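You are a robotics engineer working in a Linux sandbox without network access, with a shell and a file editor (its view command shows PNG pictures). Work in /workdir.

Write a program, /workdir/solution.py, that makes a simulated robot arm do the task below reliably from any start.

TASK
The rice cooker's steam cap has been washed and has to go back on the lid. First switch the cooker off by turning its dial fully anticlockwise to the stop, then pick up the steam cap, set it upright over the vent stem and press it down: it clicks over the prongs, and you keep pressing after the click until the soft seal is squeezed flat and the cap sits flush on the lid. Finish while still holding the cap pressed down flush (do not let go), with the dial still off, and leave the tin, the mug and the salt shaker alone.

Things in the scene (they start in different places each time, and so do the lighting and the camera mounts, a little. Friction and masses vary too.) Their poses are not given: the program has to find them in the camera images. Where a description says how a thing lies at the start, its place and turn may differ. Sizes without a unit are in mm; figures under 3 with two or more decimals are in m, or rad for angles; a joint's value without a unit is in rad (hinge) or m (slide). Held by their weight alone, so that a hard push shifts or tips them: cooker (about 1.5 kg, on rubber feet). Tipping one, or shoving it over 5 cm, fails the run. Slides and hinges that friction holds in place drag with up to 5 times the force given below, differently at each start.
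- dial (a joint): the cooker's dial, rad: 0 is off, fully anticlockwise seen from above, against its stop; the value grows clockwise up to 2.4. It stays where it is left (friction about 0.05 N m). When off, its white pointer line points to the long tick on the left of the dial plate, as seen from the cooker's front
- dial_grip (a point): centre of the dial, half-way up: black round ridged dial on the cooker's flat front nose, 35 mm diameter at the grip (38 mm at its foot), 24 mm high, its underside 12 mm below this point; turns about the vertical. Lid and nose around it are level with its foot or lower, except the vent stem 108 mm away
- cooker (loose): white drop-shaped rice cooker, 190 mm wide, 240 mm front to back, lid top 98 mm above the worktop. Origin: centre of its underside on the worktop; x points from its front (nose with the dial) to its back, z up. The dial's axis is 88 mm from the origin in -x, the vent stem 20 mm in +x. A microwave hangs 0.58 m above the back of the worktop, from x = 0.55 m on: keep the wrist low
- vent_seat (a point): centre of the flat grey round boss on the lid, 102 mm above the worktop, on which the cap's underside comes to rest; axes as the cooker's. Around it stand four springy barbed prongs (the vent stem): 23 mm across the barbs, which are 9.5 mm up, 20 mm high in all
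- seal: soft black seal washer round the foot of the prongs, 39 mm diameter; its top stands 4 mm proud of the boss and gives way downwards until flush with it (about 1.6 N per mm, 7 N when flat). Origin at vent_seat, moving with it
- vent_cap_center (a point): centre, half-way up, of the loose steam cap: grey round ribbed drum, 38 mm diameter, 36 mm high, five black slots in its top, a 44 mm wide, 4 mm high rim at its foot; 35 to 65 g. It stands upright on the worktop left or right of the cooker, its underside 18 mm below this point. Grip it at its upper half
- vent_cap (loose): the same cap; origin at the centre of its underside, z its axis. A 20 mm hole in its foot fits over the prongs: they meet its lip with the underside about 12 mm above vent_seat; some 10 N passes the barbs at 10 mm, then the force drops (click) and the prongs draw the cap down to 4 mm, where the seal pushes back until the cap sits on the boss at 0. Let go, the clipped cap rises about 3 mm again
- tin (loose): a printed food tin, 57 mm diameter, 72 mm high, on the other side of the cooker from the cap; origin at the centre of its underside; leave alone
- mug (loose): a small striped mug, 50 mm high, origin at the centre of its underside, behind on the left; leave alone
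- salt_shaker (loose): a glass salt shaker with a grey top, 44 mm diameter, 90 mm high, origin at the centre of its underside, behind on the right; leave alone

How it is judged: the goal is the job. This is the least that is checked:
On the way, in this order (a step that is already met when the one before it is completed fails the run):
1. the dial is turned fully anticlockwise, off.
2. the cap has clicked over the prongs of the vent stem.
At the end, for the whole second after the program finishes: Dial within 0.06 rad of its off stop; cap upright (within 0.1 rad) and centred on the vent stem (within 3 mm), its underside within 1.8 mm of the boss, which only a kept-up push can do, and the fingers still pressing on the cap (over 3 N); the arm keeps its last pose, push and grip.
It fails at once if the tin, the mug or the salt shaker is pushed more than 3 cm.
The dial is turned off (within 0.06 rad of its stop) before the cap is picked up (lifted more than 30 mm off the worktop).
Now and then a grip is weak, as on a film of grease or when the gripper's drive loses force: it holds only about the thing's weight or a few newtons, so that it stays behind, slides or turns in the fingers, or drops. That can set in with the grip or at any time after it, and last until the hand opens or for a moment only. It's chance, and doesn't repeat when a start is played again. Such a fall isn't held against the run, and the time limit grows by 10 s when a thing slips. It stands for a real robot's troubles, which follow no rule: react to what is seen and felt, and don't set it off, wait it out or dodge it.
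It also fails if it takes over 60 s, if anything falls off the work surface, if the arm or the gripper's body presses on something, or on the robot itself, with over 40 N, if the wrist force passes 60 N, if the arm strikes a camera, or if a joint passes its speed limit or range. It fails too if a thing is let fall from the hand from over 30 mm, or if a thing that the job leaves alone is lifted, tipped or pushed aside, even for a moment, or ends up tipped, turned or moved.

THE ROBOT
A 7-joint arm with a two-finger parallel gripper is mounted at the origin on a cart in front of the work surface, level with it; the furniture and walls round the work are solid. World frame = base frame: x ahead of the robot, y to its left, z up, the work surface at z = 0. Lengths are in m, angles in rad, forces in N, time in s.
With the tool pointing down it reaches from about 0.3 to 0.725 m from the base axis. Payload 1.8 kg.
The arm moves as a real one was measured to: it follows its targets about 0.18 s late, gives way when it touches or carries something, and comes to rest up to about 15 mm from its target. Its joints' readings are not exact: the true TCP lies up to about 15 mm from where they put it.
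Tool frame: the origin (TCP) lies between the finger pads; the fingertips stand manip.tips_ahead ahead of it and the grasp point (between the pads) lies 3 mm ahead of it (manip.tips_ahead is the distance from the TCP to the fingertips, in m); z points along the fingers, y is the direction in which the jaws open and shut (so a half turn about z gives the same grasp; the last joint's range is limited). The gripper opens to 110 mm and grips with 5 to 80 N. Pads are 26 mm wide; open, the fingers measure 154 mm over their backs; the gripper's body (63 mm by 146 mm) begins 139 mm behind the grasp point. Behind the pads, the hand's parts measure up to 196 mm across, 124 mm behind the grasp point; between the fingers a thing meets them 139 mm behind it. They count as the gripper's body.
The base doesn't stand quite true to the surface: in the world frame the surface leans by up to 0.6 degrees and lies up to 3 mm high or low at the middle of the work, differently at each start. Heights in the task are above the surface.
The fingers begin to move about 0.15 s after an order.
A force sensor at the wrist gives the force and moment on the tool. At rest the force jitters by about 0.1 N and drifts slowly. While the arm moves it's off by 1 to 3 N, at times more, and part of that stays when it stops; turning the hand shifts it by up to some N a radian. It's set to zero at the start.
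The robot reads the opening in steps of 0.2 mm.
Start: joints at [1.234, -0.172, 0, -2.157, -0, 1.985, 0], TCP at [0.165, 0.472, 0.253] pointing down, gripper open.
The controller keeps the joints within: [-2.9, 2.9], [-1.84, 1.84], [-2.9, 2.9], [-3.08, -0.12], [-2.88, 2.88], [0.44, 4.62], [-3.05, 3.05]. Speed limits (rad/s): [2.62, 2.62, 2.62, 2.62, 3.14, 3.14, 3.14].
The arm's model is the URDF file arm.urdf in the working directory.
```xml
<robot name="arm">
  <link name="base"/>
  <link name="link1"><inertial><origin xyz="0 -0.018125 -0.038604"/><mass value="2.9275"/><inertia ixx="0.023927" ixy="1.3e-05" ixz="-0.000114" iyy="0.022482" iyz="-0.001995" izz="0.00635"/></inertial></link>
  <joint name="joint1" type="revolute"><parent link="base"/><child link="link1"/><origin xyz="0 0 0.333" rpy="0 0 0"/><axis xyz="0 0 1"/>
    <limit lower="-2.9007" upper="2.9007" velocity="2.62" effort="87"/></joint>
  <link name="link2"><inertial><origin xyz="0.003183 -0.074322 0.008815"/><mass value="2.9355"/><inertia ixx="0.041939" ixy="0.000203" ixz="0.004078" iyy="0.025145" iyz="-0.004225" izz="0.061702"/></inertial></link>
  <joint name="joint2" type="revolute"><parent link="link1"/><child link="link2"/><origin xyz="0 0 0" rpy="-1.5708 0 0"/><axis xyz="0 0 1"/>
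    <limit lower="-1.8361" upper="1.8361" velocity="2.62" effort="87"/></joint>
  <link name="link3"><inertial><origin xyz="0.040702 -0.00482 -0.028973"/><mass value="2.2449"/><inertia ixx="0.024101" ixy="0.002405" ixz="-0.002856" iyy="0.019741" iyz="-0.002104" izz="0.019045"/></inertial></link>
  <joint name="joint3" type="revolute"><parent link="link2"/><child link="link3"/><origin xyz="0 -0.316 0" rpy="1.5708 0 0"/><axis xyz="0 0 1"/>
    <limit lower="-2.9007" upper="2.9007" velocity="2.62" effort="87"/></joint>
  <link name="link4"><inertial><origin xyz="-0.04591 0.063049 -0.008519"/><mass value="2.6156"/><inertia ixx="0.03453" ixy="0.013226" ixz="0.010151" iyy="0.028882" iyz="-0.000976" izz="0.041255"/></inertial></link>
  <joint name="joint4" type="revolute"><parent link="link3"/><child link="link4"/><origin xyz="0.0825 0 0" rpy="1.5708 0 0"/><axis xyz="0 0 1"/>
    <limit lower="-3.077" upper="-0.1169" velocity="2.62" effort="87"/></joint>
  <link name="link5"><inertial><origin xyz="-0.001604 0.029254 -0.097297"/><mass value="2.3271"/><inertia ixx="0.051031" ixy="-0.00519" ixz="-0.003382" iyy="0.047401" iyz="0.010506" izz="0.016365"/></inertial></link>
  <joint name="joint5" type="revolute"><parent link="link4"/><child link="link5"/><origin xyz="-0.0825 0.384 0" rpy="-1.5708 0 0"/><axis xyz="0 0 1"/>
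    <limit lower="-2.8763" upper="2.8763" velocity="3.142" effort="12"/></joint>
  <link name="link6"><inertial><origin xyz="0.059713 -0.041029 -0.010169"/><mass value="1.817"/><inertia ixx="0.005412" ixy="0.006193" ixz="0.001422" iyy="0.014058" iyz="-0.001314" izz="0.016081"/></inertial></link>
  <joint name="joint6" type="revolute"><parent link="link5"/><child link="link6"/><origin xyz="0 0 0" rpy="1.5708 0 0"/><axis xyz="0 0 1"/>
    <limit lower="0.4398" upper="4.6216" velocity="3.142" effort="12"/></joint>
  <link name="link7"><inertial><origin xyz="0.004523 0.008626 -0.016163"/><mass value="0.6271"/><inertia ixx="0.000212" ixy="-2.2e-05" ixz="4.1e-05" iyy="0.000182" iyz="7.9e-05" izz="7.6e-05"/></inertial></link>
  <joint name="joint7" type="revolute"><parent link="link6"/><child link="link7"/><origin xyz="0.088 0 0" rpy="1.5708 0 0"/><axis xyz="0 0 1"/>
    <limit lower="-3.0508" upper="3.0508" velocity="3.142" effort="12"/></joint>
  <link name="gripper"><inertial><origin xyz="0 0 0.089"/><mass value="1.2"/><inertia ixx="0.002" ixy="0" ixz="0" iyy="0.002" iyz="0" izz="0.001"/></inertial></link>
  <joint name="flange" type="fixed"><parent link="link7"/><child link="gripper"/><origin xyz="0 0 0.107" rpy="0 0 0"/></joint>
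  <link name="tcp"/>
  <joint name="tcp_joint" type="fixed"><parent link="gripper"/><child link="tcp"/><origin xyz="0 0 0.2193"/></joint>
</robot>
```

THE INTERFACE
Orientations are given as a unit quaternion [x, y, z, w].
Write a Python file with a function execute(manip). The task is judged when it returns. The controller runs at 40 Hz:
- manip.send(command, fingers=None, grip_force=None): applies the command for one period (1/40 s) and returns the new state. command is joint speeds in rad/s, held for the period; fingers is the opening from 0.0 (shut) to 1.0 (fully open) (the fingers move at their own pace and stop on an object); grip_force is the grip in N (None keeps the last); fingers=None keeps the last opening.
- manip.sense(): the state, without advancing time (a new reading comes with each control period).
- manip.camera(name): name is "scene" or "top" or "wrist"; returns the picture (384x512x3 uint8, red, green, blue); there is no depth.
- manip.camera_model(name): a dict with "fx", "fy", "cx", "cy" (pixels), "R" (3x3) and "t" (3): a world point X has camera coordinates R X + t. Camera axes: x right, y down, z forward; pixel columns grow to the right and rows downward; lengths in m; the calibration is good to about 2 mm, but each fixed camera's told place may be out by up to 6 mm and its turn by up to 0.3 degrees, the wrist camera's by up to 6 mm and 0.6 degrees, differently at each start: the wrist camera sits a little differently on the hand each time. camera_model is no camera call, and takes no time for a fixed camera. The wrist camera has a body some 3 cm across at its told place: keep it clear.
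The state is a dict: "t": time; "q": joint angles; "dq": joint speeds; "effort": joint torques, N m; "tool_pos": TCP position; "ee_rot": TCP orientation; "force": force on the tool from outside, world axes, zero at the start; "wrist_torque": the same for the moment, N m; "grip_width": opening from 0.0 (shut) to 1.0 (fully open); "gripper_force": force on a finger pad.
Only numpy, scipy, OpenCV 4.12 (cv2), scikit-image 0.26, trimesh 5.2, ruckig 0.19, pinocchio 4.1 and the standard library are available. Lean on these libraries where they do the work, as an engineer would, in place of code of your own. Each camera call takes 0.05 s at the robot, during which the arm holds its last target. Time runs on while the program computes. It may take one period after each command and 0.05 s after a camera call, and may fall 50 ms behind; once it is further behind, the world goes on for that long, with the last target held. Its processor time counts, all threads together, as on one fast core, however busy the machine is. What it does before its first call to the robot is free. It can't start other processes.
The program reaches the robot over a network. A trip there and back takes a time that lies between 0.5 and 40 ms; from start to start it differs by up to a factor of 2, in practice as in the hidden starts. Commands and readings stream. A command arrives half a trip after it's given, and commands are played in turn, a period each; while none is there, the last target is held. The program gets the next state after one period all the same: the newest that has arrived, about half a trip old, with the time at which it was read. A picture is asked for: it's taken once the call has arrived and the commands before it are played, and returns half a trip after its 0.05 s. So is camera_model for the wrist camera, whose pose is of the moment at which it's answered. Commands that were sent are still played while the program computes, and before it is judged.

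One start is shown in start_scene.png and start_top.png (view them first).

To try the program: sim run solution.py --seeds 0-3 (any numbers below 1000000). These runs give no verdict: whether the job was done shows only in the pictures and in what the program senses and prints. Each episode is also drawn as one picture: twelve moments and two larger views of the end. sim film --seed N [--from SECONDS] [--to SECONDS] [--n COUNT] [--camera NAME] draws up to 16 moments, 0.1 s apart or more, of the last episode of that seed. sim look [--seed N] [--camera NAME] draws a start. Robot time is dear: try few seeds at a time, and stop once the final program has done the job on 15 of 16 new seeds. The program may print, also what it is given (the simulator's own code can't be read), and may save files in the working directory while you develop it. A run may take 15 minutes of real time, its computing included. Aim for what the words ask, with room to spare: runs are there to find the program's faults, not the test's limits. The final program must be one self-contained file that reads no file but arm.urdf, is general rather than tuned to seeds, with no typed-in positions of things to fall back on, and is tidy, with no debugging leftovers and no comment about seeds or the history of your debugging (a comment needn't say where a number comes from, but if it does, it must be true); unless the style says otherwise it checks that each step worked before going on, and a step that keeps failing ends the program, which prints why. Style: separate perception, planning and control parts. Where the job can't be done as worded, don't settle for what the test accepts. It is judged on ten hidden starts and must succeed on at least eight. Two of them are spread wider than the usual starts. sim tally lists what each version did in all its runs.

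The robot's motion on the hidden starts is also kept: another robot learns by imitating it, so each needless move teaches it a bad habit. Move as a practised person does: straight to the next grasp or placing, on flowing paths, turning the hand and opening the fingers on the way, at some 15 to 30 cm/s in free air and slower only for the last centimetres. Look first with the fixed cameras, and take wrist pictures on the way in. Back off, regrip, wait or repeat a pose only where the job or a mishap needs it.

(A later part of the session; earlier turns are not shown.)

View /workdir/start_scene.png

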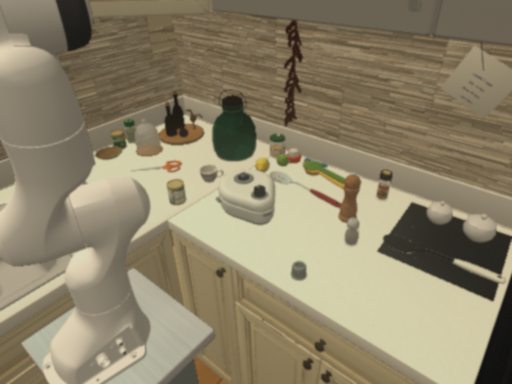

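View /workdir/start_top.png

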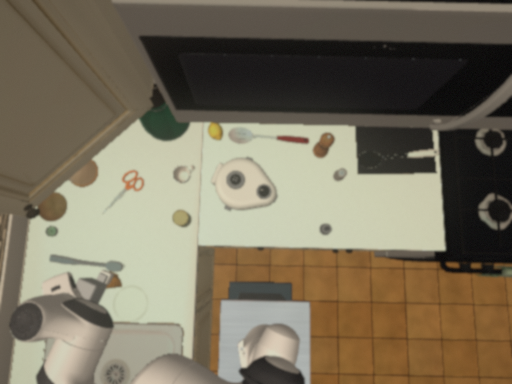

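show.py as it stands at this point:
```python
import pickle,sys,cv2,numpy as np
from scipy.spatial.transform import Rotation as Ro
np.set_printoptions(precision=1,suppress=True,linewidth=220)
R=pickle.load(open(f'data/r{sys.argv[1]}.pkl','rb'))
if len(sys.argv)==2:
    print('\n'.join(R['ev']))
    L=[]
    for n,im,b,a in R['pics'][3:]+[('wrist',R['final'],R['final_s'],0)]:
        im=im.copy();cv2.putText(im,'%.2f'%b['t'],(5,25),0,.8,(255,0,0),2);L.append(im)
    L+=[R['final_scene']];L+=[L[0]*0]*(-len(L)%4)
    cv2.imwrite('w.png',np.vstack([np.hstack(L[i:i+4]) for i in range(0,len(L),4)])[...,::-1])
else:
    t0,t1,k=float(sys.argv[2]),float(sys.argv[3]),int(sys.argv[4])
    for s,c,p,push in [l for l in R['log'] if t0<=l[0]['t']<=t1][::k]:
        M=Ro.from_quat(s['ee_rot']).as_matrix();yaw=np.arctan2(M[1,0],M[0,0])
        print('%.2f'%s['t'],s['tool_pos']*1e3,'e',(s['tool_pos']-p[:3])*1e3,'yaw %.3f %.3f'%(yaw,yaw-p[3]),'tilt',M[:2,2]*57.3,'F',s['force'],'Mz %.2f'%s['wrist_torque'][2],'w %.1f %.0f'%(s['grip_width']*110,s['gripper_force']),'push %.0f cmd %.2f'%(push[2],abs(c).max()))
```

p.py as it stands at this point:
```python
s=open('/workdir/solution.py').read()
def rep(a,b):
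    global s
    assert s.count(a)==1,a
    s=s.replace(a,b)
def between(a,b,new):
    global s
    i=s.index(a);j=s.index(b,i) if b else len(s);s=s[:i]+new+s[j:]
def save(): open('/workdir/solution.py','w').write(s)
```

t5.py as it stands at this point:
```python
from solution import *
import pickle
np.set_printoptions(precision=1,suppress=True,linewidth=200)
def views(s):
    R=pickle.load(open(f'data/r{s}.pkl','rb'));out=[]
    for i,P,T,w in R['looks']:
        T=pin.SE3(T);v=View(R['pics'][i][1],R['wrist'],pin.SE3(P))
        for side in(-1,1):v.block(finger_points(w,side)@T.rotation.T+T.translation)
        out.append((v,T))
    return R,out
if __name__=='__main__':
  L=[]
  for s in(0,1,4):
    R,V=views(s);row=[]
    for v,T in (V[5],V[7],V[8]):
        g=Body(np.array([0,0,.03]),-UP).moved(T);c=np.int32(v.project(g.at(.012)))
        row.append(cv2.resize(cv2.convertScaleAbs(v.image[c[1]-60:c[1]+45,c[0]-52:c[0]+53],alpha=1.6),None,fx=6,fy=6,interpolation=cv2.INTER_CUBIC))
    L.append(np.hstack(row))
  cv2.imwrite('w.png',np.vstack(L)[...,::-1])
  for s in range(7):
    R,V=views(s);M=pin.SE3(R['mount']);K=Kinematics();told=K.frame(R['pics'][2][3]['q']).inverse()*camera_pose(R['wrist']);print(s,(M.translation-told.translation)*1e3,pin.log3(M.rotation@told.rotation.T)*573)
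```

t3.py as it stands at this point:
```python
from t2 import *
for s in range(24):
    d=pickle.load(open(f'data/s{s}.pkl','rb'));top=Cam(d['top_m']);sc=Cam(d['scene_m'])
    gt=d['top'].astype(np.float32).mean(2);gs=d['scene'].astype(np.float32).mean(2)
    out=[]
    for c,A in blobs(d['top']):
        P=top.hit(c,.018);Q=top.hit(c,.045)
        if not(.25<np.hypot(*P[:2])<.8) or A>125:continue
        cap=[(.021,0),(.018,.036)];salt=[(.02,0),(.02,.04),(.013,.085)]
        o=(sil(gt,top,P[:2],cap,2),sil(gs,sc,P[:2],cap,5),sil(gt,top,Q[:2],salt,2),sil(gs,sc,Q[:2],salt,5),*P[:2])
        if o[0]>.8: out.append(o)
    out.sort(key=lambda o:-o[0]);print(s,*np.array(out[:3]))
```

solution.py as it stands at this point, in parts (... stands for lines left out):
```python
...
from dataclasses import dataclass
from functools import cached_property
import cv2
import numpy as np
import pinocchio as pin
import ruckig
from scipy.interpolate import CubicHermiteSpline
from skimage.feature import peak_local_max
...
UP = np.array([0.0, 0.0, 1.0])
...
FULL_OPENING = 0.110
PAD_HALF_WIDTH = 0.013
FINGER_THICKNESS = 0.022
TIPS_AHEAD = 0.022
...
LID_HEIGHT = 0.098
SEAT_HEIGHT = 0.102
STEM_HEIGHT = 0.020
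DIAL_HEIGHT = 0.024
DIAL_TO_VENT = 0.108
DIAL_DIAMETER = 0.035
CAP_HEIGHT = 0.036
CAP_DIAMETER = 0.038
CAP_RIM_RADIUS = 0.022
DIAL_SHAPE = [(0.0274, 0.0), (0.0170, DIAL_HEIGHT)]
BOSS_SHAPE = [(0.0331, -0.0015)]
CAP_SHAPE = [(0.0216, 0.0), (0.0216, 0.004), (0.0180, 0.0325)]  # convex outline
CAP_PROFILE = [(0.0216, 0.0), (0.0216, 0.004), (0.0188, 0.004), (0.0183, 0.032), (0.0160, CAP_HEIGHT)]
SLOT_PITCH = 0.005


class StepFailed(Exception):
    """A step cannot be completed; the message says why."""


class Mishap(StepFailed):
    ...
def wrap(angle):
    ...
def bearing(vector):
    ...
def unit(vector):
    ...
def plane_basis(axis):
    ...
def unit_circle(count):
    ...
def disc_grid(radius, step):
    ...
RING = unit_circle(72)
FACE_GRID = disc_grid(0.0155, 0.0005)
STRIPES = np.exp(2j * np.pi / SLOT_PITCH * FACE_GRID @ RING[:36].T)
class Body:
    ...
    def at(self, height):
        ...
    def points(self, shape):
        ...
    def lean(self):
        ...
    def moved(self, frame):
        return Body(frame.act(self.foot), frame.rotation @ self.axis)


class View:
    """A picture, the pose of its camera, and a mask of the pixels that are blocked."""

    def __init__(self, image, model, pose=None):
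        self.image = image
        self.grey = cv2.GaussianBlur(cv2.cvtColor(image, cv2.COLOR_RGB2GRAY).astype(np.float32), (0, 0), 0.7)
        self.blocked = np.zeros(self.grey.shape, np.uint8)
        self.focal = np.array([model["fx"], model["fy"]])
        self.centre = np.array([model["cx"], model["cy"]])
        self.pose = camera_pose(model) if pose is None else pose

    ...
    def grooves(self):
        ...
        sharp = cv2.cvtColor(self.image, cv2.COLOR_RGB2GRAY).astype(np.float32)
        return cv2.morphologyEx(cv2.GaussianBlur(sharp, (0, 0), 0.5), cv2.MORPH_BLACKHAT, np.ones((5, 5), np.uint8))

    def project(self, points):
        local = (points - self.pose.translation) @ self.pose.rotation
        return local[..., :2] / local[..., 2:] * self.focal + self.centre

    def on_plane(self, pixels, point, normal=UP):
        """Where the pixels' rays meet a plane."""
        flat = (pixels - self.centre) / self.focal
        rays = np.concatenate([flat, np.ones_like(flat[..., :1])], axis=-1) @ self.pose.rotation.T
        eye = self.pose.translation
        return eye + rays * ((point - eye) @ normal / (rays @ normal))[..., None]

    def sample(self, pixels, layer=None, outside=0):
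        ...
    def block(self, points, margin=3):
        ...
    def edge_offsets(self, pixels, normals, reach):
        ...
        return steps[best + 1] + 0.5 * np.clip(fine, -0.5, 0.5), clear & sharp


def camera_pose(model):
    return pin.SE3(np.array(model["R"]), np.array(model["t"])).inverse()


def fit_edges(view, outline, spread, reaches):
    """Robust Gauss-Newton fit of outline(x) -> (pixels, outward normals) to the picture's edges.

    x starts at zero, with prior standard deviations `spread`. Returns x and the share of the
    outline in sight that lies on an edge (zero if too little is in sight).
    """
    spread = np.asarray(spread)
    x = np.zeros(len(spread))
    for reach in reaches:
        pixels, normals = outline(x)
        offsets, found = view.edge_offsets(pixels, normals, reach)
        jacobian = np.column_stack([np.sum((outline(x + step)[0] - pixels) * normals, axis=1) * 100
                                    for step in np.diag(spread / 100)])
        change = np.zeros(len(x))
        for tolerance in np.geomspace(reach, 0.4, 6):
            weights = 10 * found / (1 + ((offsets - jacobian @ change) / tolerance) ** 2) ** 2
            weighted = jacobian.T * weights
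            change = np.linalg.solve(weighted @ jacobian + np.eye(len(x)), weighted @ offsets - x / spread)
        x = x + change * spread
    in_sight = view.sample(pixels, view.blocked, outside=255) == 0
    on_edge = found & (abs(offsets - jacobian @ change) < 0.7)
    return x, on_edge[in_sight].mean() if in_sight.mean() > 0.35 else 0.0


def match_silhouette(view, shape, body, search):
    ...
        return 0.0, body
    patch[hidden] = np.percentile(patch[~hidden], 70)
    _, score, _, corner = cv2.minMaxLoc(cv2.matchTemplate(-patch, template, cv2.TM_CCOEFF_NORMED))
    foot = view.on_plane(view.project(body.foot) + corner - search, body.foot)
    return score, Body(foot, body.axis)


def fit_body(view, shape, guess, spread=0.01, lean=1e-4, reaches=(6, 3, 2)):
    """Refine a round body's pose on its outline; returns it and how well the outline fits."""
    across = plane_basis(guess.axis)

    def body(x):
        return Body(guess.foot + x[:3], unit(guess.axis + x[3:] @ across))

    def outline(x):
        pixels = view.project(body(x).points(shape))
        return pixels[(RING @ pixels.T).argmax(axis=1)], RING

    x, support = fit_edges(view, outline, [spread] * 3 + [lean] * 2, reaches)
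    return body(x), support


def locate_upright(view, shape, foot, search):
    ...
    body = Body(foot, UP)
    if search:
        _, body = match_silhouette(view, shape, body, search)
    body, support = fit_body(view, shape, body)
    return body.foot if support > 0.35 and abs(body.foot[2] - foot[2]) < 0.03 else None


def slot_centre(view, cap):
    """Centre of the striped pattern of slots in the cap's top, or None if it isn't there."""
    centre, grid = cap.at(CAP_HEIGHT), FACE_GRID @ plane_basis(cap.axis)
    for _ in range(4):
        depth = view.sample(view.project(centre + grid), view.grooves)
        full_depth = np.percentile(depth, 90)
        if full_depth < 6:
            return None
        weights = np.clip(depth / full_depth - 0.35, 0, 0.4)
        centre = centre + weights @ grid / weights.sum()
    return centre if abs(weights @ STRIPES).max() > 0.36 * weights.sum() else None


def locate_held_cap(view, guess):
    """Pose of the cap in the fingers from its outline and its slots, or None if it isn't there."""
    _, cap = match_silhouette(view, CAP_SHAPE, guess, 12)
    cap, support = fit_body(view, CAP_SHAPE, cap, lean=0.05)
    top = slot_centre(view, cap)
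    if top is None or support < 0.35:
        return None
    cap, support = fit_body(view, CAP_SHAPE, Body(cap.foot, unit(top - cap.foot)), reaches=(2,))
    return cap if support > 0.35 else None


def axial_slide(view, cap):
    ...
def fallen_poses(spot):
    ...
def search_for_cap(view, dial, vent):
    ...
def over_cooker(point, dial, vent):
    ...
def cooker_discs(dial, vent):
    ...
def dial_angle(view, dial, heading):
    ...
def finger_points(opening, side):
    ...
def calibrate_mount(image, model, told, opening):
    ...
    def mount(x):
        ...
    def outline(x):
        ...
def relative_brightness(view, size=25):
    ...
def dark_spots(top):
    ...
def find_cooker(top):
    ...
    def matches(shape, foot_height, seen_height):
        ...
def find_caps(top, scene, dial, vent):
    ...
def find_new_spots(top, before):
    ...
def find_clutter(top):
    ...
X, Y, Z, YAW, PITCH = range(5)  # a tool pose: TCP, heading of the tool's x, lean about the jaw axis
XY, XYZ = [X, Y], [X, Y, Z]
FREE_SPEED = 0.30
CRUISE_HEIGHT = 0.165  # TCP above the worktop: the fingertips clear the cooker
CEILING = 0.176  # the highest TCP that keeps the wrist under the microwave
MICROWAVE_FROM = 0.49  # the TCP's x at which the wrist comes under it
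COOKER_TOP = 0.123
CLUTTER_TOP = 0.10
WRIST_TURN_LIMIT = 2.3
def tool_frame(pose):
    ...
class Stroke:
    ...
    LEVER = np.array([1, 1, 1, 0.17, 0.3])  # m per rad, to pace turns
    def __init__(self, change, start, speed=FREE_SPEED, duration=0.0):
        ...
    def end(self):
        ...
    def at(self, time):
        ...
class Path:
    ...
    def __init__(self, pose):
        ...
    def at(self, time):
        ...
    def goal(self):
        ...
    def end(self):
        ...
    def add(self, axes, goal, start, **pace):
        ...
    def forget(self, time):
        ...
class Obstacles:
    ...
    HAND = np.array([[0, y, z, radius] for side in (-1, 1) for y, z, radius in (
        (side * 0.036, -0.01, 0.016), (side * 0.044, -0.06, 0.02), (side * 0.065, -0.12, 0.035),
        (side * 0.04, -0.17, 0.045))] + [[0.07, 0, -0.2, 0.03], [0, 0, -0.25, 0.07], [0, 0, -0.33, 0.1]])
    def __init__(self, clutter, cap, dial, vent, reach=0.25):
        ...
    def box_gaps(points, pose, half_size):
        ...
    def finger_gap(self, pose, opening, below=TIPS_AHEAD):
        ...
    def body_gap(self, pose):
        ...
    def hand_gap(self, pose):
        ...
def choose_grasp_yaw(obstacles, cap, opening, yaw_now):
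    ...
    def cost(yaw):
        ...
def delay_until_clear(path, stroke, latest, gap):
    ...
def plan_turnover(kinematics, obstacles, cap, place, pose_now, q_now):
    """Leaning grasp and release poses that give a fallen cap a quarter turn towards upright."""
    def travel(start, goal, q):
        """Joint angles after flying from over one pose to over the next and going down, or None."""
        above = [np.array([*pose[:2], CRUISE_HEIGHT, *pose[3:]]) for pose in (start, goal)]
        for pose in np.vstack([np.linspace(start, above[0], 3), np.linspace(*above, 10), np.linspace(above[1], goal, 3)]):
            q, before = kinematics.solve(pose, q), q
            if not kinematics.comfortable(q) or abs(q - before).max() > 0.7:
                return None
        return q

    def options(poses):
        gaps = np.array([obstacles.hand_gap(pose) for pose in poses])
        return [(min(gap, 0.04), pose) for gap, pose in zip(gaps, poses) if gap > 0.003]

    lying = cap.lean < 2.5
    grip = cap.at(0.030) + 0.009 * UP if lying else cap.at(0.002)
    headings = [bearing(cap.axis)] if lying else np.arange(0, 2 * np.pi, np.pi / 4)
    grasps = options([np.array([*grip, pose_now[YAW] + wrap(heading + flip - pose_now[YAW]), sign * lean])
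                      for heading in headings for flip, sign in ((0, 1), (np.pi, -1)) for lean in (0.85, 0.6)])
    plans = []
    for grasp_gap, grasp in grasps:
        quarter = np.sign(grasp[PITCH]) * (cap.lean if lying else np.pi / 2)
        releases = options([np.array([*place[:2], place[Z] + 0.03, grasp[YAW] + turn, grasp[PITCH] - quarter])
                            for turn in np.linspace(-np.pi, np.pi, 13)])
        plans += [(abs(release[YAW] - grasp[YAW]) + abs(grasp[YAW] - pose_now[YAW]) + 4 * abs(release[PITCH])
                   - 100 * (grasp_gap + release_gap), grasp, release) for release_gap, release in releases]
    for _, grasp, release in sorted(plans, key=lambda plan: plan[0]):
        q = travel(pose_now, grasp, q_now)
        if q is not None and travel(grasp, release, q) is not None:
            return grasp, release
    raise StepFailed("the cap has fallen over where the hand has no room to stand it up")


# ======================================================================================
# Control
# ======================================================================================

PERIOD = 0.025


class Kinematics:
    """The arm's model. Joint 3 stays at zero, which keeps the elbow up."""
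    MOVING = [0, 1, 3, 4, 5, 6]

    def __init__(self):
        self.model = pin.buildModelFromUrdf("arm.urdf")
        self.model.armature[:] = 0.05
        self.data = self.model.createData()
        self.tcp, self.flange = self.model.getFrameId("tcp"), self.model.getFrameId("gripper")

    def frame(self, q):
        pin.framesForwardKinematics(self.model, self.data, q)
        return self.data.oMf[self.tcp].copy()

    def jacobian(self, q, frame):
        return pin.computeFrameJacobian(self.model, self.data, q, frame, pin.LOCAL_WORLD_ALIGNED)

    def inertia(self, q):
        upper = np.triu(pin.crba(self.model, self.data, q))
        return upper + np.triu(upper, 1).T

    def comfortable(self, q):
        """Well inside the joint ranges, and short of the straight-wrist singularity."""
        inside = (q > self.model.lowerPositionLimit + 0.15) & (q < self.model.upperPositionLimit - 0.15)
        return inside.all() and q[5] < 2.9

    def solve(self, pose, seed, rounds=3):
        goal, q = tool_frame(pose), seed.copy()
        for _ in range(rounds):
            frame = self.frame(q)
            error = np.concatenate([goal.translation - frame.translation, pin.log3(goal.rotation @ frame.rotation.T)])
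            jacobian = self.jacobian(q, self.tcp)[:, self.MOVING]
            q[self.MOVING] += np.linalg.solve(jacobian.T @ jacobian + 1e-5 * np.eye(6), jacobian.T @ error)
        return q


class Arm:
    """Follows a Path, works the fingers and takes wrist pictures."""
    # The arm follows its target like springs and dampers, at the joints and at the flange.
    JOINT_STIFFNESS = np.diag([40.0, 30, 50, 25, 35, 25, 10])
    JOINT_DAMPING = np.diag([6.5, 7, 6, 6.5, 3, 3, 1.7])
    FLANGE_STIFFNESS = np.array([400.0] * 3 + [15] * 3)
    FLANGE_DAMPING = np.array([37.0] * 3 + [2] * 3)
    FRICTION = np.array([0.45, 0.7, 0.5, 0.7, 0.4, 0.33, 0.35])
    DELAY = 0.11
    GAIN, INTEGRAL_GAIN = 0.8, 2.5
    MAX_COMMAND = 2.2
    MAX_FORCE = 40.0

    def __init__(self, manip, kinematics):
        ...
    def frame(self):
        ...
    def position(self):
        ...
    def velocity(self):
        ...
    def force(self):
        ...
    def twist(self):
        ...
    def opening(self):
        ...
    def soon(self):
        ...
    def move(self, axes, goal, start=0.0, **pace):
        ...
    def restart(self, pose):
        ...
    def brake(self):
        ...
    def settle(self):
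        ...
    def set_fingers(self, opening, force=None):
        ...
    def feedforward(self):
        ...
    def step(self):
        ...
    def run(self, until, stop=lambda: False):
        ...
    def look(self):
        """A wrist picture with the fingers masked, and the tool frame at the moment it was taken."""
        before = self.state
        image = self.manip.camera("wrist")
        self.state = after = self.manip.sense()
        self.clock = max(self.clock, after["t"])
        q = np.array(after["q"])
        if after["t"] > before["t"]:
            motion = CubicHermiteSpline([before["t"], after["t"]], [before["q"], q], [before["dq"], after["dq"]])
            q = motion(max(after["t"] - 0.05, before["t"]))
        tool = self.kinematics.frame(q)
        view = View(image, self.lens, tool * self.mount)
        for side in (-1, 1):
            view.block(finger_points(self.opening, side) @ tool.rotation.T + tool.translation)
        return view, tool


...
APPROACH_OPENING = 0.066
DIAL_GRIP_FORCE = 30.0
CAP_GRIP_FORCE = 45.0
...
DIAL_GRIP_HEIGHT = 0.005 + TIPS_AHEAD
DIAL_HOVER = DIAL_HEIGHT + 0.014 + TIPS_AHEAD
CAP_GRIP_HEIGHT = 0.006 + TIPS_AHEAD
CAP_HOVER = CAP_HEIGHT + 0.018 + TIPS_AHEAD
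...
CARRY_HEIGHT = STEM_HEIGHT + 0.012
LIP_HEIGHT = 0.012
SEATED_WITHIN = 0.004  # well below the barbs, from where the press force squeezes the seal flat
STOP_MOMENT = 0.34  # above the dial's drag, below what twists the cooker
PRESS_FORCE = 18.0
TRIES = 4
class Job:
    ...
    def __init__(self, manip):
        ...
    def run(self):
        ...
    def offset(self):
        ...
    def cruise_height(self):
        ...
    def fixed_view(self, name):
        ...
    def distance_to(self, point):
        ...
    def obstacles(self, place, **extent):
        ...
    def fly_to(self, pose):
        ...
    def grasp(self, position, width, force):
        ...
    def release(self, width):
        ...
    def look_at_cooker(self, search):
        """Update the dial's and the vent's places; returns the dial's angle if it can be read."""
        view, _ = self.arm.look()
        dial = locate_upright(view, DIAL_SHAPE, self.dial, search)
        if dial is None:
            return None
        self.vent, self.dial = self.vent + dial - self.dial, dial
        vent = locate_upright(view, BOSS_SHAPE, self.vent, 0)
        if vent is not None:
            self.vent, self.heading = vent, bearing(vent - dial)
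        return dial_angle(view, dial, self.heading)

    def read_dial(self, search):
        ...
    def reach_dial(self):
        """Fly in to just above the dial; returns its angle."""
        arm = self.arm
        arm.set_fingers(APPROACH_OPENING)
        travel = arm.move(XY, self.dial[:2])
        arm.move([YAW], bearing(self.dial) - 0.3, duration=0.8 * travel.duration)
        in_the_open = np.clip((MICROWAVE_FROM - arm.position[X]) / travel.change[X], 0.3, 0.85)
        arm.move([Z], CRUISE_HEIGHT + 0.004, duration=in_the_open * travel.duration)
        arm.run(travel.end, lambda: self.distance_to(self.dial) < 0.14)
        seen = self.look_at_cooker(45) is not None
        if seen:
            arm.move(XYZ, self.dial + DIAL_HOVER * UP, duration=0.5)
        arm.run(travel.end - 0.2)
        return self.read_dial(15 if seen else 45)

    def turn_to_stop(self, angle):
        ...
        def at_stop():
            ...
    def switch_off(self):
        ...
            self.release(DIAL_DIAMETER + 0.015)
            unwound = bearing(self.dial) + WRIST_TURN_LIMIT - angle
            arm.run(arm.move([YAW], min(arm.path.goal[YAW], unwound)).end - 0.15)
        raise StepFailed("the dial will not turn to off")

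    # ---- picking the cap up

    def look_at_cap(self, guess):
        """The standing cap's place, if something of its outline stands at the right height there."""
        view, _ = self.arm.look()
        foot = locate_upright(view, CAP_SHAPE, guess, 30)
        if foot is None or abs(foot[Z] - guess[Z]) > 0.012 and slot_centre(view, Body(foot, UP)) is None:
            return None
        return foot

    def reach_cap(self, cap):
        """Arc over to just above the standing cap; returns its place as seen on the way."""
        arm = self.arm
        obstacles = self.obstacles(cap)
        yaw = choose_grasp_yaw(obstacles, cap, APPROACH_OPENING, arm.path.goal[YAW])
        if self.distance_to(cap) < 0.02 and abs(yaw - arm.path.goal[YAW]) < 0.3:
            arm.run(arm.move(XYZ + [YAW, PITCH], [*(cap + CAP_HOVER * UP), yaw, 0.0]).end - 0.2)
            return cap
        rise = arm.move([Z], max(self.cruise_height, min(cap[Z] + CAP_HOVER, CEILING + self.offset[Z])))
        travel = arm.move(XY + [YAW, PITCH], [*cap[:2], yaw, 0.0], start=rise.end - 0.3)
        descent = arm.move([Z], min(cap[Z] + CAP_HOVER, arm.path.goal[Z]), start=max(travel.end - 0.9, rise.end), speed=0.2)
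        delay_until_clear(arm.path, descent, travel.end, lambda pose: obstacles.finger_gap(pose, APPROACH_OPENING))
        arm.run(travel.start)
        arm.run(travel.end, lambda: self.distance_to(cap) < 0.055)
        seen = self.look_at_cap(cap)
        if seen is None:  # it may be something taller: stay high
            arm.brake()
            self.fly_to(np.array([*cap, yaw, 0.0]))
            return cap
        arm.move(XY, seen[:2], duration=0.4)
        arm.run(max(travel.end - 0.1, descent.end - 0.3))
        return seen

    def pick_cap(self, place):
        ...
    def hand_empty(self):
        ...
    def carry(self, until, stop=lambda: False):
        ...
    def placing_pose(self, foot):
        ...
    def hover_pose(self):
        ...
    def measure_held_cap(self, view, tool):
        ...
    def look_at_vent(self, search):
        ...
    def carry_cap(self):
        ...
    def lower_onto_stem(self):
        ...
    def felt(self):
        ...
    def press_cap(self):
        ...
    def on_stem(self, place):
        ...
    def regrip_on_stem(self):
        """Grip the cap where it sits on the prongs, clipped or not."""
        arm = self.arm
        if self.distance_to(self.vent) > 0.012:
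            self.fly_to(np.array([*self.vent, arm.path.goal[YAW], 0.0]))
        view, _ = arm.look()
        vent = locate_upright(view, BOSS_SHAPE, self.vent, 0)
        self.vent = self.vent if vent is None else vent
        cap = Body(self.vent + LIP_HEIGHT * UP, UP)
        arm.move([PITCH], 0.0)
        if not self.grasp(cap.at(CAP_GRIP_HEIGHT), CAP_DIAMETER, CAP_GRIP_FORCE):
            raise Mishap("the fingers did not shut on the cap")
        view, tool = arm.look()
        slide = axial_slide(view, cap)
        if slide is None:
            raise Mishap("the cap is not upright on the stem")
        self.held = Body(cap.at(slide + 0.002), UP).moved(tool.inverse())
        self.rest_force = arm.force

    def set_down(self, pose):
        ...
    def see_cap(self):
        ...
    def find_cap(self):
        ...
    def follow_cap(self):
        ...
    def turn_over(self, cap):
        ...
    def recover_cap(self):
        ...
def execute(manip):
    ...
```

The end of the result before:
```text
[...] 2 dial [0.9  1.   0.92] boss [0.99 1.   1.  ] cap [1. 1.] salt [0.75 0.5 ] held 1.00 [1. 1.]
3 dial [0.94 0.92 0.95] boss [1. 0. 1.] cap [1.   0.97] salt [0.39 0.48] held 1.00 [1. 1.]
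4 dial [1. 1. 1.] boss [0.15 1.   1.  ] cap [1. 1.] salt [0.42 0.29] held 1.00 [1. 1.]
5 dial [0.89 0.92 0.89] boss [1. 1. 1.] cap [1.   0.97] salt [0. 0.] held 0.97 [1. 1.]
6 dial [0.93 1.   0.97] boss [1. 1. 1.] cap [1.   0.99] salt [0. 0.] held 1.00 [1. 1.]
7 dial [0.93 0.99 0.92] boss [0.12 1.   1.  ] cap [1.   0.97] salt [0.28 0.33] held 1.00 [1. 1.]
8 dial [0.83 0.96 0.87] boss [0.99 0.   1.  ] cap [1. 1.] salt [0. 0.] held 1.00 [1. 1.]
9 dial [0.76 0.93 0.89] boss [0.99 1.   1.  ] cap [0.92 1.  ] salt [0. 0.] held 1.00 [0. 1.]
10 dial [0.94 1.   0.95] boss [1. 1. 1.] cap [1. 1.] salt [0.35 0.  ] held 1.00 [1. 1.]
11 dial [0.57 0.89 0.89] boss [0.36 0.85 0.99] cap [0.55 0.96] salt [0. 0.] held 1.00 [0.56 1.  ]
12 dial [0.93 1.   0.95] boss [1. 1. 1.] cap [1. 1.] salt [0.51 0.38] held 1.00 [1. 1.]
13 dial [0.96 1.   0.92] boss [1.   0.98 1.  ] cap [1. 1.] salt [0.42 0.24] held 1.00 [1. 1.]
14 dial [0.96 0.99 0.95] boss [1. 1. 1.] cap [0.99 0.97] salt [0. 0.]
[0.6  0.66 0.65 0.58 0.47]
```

```bash
cd /workdir; python show.py 11 | grep fit_body
```

View /workdir/w.png

```text
2.13-2.13 fit_body [434.2 -73.3  79.1] ax [ 0.  -0.  57.3] 0.556
2.13-2.13 fit_body [496.1  16.7  57.2] ax [ 0.   0.  57.3] 0.139
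2.67-2.67 fit_body [425.6 -66.4  94.3] ax [-0.   0.  57.3] 0.861
2.67-2.67 fit_body [479.8  28.6  96.2] ax [-0.   0.  57.3] 0.778
5.37-5.37 fit_body [425.4 -66.6  99. ] ax [-0.  -0.  57.3] 0.444
5.37-5.37 fit_body [478.1  27.7 100. ] ax [-0.   0.  57.3] 0.986
7.71-7.71 fit_body [372.9 411.   -8.3] ax [-0.  -0.  57.3] 0.542
8.07-8.07 fit_body [375.9 409.8   2.4] ax [-0.   0.  57.3] 0.958
9.52-9.52 fit_body [376.2 410.8  16.4] ax [-0.1  0.4 57.3] 0.528
9.52-9.52 fit_body [375.8 411.   14.6] ax [-1.  -1.  57.3] 0.542
10.88-10.88 fit_body [486.8  19.1  89. ] ax [ 0.  -0.  57.3] 0.431
11.40-11.40 fit_body [483.8  24.9 102.3] ax [-0.   0.  57.3] 0.458
```

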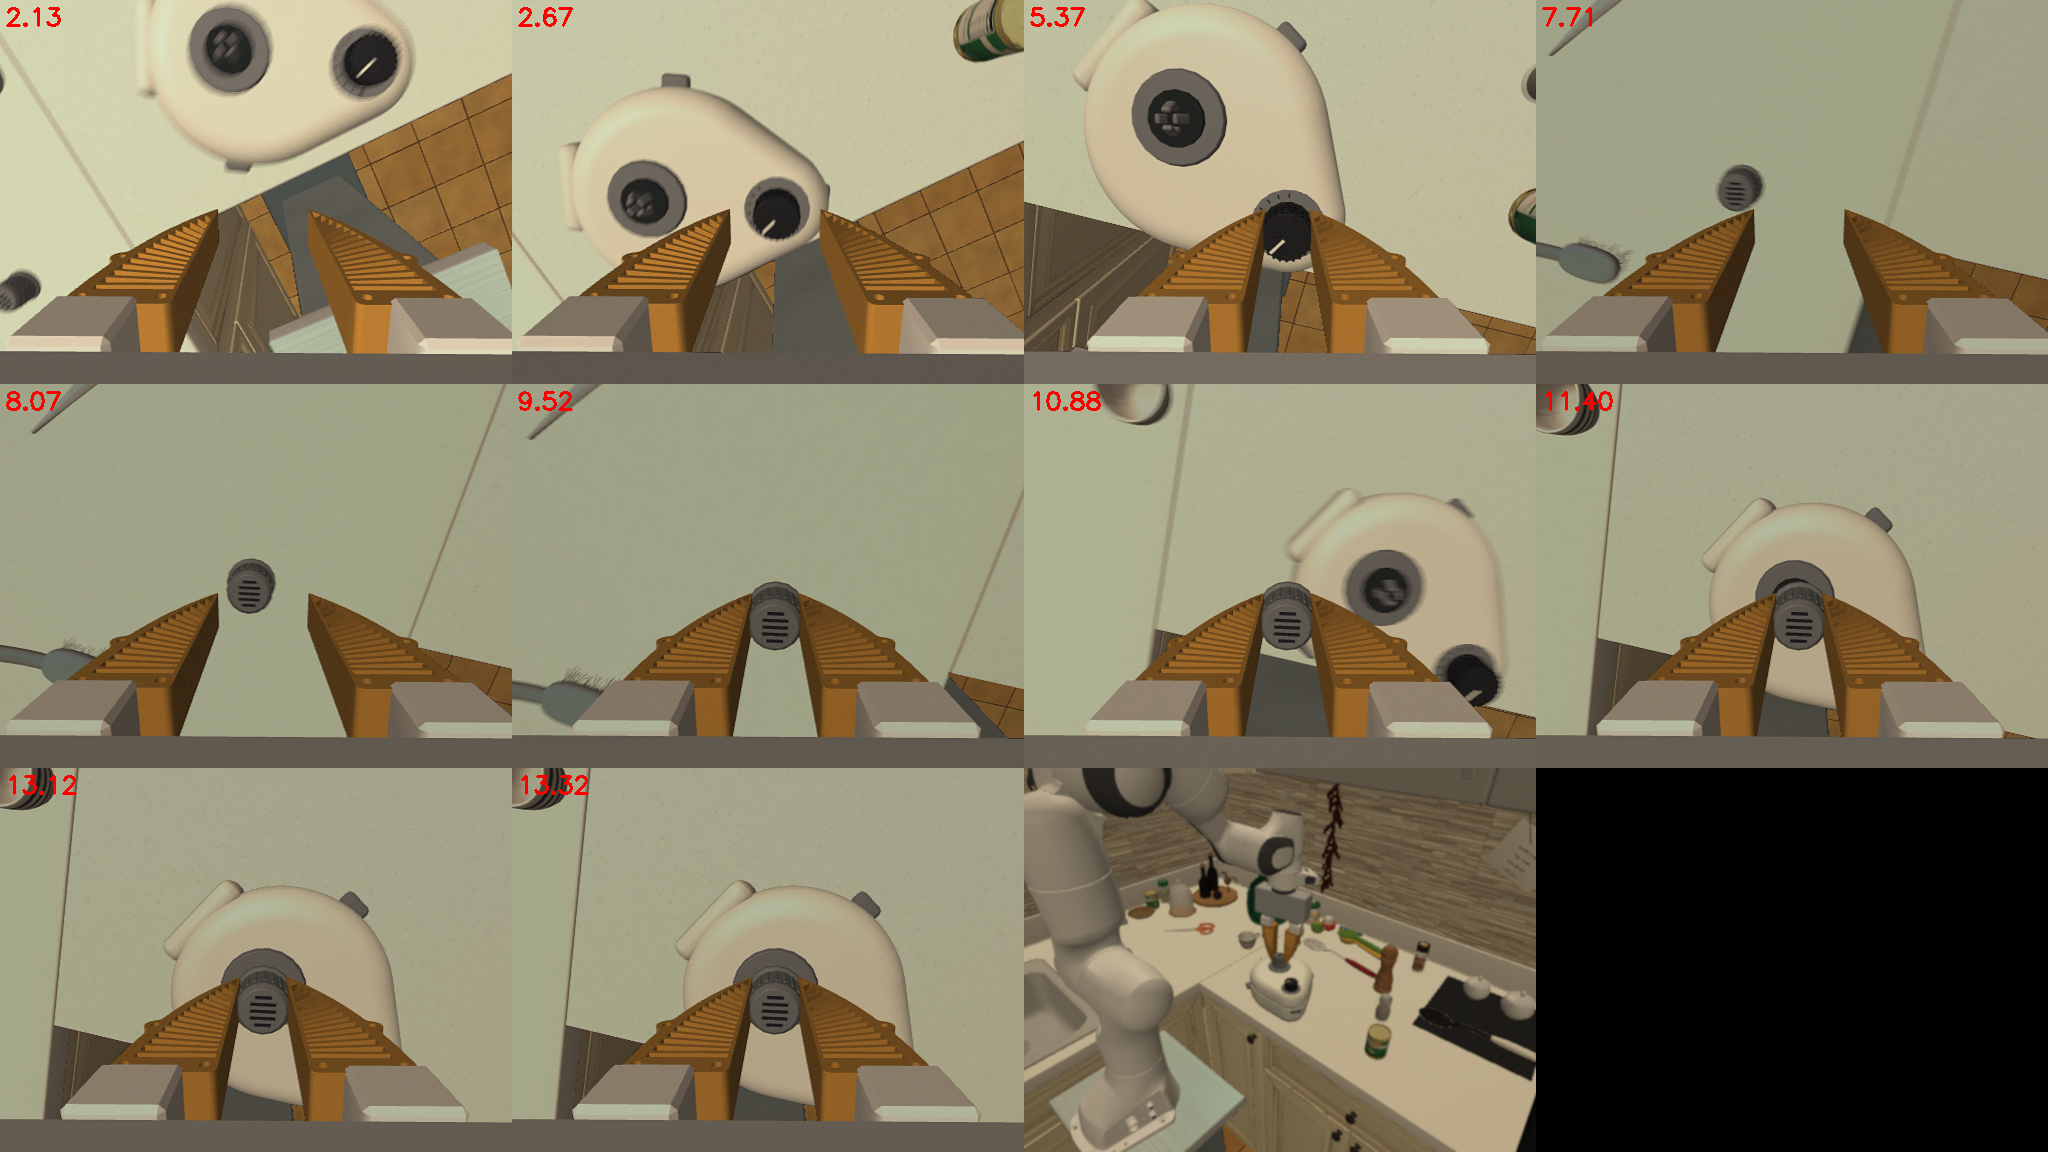

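```bash
cd /workdir; python - <<'E'
from p import *
rep('SLOT_PITCH = 0.005','SLOT_PITCH = 0.0049')
rep('''    def __init__(self, image, model, pose=None):
        self.image = image
''','''    def __init__(self, image, model, pose=None, drift=None):
        self.image = image
        self.drift = pin.SE3.Identity() if drift is None else drift  # the camera's motion during a long exposure
''')
rep('''    def on_plane(self''','''    def smear(self, point):
        """The most by which motion can have blurred a standing point, in pixels."""
        return self.project(self.drift.act(point)) - self.project(point)

    def on_plane(self''')
rep('''def fit_edges(view, outline, spread, reaches):''','''def fit_edges(view, outline, spread, reaches, blur=0.0):''')
rep('''    x starts at zero, with prior standard deviations `spread`. Returns x and the share of the
    outline in sight that lies on an edge (zero if too little is in sight).''','''    x starts at zero, with prior standard deviations `spread`; `blur` is each edge's width. Returns x
    and the share of the outline in sight that lies on an edge (zero if too little is in sight).''')
rep('''    x = np.zeros(len(spread))
''','''    x, slack = np.zeros(len(spread)), 1 + 0.3 * blur
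''')
rep('''            weights = 10 * found / (1 + ((offsets - jacobian @ change) / tolerance) ** 2) ** 2''','''            weights = 10 * found / (slack + ((offsets - jacobian @ change) / tolerance) ** 2 / slack) ** 2''')
rep('abs(offsets - jacobian @ change) < 0.7)','abs(offsets - jacobian @ change) < 0.7 * slack)')
between('def fit_body','def slot_centre','''def fit_body(view, shape, guess, lean=1e-4, smear=(0, 0), reaches=(6, 3, 2)):
    """Refine a round body's pose on its outline; returns it and how well the outline fits.

    Motion blur eats into a dark outline along the smear, so that share is fitted too.
    """
    across, blur = plane_basis(guess.axis), abs(RING @ smear)

    def body(x):
        return Body(guess.foot + x[:3], unit(guess.axis + x[3:5] @ across))

    def outline(x):
        pixels = view.project(body(x).points(shape))
        return pixels[(RING @ pixels.T).argmax(axis=1)] - x[5] * blur[:, None] * RING, RING

    x, support = fit_edges(view, outline, [0.01] * 3 + [lean] * 2 + [0.2], reaches, blur)
    return body(x), support


def locate_upright(view, shape, foot, search, min_support=0.6):
    """Foot of an upright round thing within `search` pixels of the guess, or None if not seen."""
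    body = Body(foot, UP)
    if search:
        _, body = match_silhouette(view, shape, body, search)
    body, support = fit_body(view, shape, body, smear=view.smear(foot))
    return body.foot if support > min_support and abs(body.foot[2] - foot[2]) < 0.025 else None


''')
rep('''        view = View(image, self.lens, tool * self.mount)
''','''        drift = self.kinematics.frame(q + self.EXPOSURE * np.array(before["dq"])) * tool.inverse()
        view = View(image, self.lens, tool * self.mount, drift)
''')
rep('''    MAX_FORCE = 40.0
''','''    MAX_FORCE = 40.0
    EXPOSURE = 0.03
''')
rep('''    if top is None or support < 0.35:''','''    if top is None or support < 0.7:''')
rep('''    return cap if support > 0.35 else None''','''    return cap if support > 0.7 else None''')
between('    def look_at_cap(self','    def reach_cap','''    def look_at_cap(self, guess):
        """The standing cap's place; None unless its slots or its height confirm what the outline shows."""
        view, _ = self.arm.look()
        foot = locate_upright(view, CAP_SHAPE, guess, 30, min_support=0.8)
        if foot is None or abs(foot[Z] - guess[Z]) > 0.012 and slot_centre(view, Body(foot, UP)) is None:
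            return None
        return foot

''')
rep('''        arm.run(travel.end - 0.2)
        return self.read_dial(15 if seen else 45)''','''        arm.run(travel.end - 0.15)
        return self.read_dial(20 if seen else 45)''')
rep('vent = locate_upright(view, BOSS_SHAPE, self.vent, 0)\n        if vent is not None:\n            self.vent, self.heading','vent = locate_upright(view, BOSS_SHAPE, self.vent, 0, min_support=0.8)\n        if vent is not None:\n            self.vent, self.heading')
save()
s=open('t5.py').read().replace("pin.SE3(P))","pin.SE3(P),KK.frame(R['pics'][i][2]['q']+.03*R['pics'][i][2]['dq'])*KK.frame(R['pics'][i][2]['q']).inverse())").replace("def views","KK=Kinematics()\ndef views");open('t5.py','w').write(s)
E
cat > t14.py <<'E'
from t5 import *
np.set_printoptions(precision=0,suppress=True,linewidth=250)
g=lambda l:np.array(l.split('[')[1].split(']')[0].split(),float)/1e3
def f(v,sh,p,se,ref):
    b=Body(p,UP)
    if se:b=match_silhouette(v,sh,b,se)[1]
    b,s=fit_body(v,sh,b,smear=v.smear(p));return '%s%.2f'%((b.foot-ref)*1e3,s)
for s in range(15):
    R,V=views(s);ev=[l for l in R['ev'] if 'fit_body' in l];dial,vent=g(ev[4]),g(ev[5]);cap=locate_upright(V[4][0],CAP_SHAPE,g(ev[7]),30)
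    d=pickle.load(open(f'data/s{s}.pkl','rb'));top=View(d['top'],d['top_m']);D,Vv=find_cooker(top);C=find_caps(top,View(d['scene'],d['scene_m']),D,Vv)
    o=['dial',f(V[0][0],DIAL_SHAPE,D,45,dial),f(V[1][0],DIAL_SHAPE,dial,20,dial),'cap',f(V[3][0],CAP_SHAPE,C[0]+dial-D,30,cap),'%.0f'%((cap-C[0]-dial+D)[2]*1e3),'salt',*[f(v,CAP_SHAPE,C[-1]+dial-D,30,C[-1]+dial-D)[-8:] for v,T in V[3:5]]]
    if s!=14:
        v,T=V[5];h=locate_held_cap(v,Body(np.array([0,0,.029]),-UP).moved(T)).moved(T.inverse())
        for v,T in V[6:8]:v.block(h.moved(T).points(CAP_SHAPE))
        v2=locate_upright(V[7][0],BOSS_SHAPE,vent,10);o+=['vent',f(V[6][0],BOSS_SHAPE,vent,20,v2),(vent-v2)*1e3]
    print(s,*o)
E
python t14.py
```

```text
0 dial [8. 2. 1.]1.00 [ 0. -0. -1.]1.00 cap [ 2. -0.  3.]1.00 -2 salt 14.]0.53 15.]0.42 vent [-3. -1. -1.]1.00 [-5.  2. -4.]
1 dial [6. 5. 2.]1.00 [ 0. -1.  1.]1.00 cap [ 1. -2. -1.]1.00 1 salt -8.]0.70  0.]0.00 vent [-3. -0. -2.]1.00 [-6. -1. -4.]
2 dial [7. 2. 2.]1.00 [ 0. -1. -1.]1.00 cap [ 3. -1.  2.]1.00 -1 salt 25.]0.99 12.]0.50 vent [-4.  0. -4.]1.00 [-6.  2. -4.]
3 dial [6. 3. 2.]0.96 [ 0. -1.  0.]0.96 cap [ 2. -2.  3.]1.00 -0 salt -3.]0.61 15.]0.59 vent [-3. -1. -2.]1.00 [-6.  0. -5.]
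4 dial [6. 4. 1.]1.00 [ 0. -1.  0.]1.00 cap [3. 0. 4.]1.00 -0 salt -1.]0.65 -5.]0.29 vent [-3.  0. -1.]1.00 [-5.  2. -4.]
5 dial [6. 3. 3.]0.99 [ 0. -1.  1.]0.93 cap [-1. -3. -0.]1.00 8 salt  0.]0.00  0.]0.00 vent [ 2.  5. -0.]1.00 [-6.  1. -4.]
6 dial [6. 3. 1.]0.99 [ 0. -1.  0.]1.00 cap [-1. -3. -0.]1.00 4 salt  0.]0.00  0.]0.00 vent [3. 3. 3.]1.00 [-6.  1. -3.]
7 dial [7. 4. 1.]1.00 [ 0. -1. -0.]0.99 cap [ 2. -1. -0.]1.00 -0 salt 18.]0.49 19.]0.42 vent [-3. -1. -2.]1.00 [-6.  1. -4.]
8 dial [6. 3. 2.]0.99 [ 0. -1.  1.]0.97 cap [-2. -3.  0.]1.00 2 salt  0.]0.00  0.]0.00 vent [3. 1. 0.]1.00 [-6.  0. -4.]
9 dial [7. 3. 3.]0.97 [ 1. -1.  1.]0.96 cap [-2. -2.  0.]1.00 4 salt  0.]0.00  0.]0.00 vent [-6. -0. -3.]0.00 [-6. -0. -3.]
10 dial [6. 3. 2.]1.00 [ 0. -1.  0.]1.00 cap [ 1. -4.  1.]1.00 -1 salt -2.]0.62 -0.]0.00 vent [-3.  1. -1.]1.00 [-5.  2. -3.]
11 dial [8. 1. 3.]0.99 [ 1. -0. -1.]0.99 cap [-1. -1.  0.]1.00 3 salt  0.]0.00  0.]0.00 vent [5. 1. 4.]0.98 [-6.  3. -3.]
12 dial [7. 1. 1.]1.00 [-0. -1. -0.]1.00 cap [ 3.  3. -2.]1.00 3 salt 16.]0.62 16.]0.44 vent [-3. -2. -2.]1.00 [-5.  2. -2.]
13 dial [6. 3. 2.]1.00 [ 0. -1. -1.]1.00 cap [ 2.  2. -1.]1.00 1 salt  1.]0.54 -2.]0.29 vent [-3. -1. -2.]1.00 [-5.  1. -3.]
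14 dial [6. 4. 1.]1.00 [ 0. -1. -1.]0.97 cap [-3. -1. -3.]1.00 3 salt  0.]0.00  0.]0.00
```

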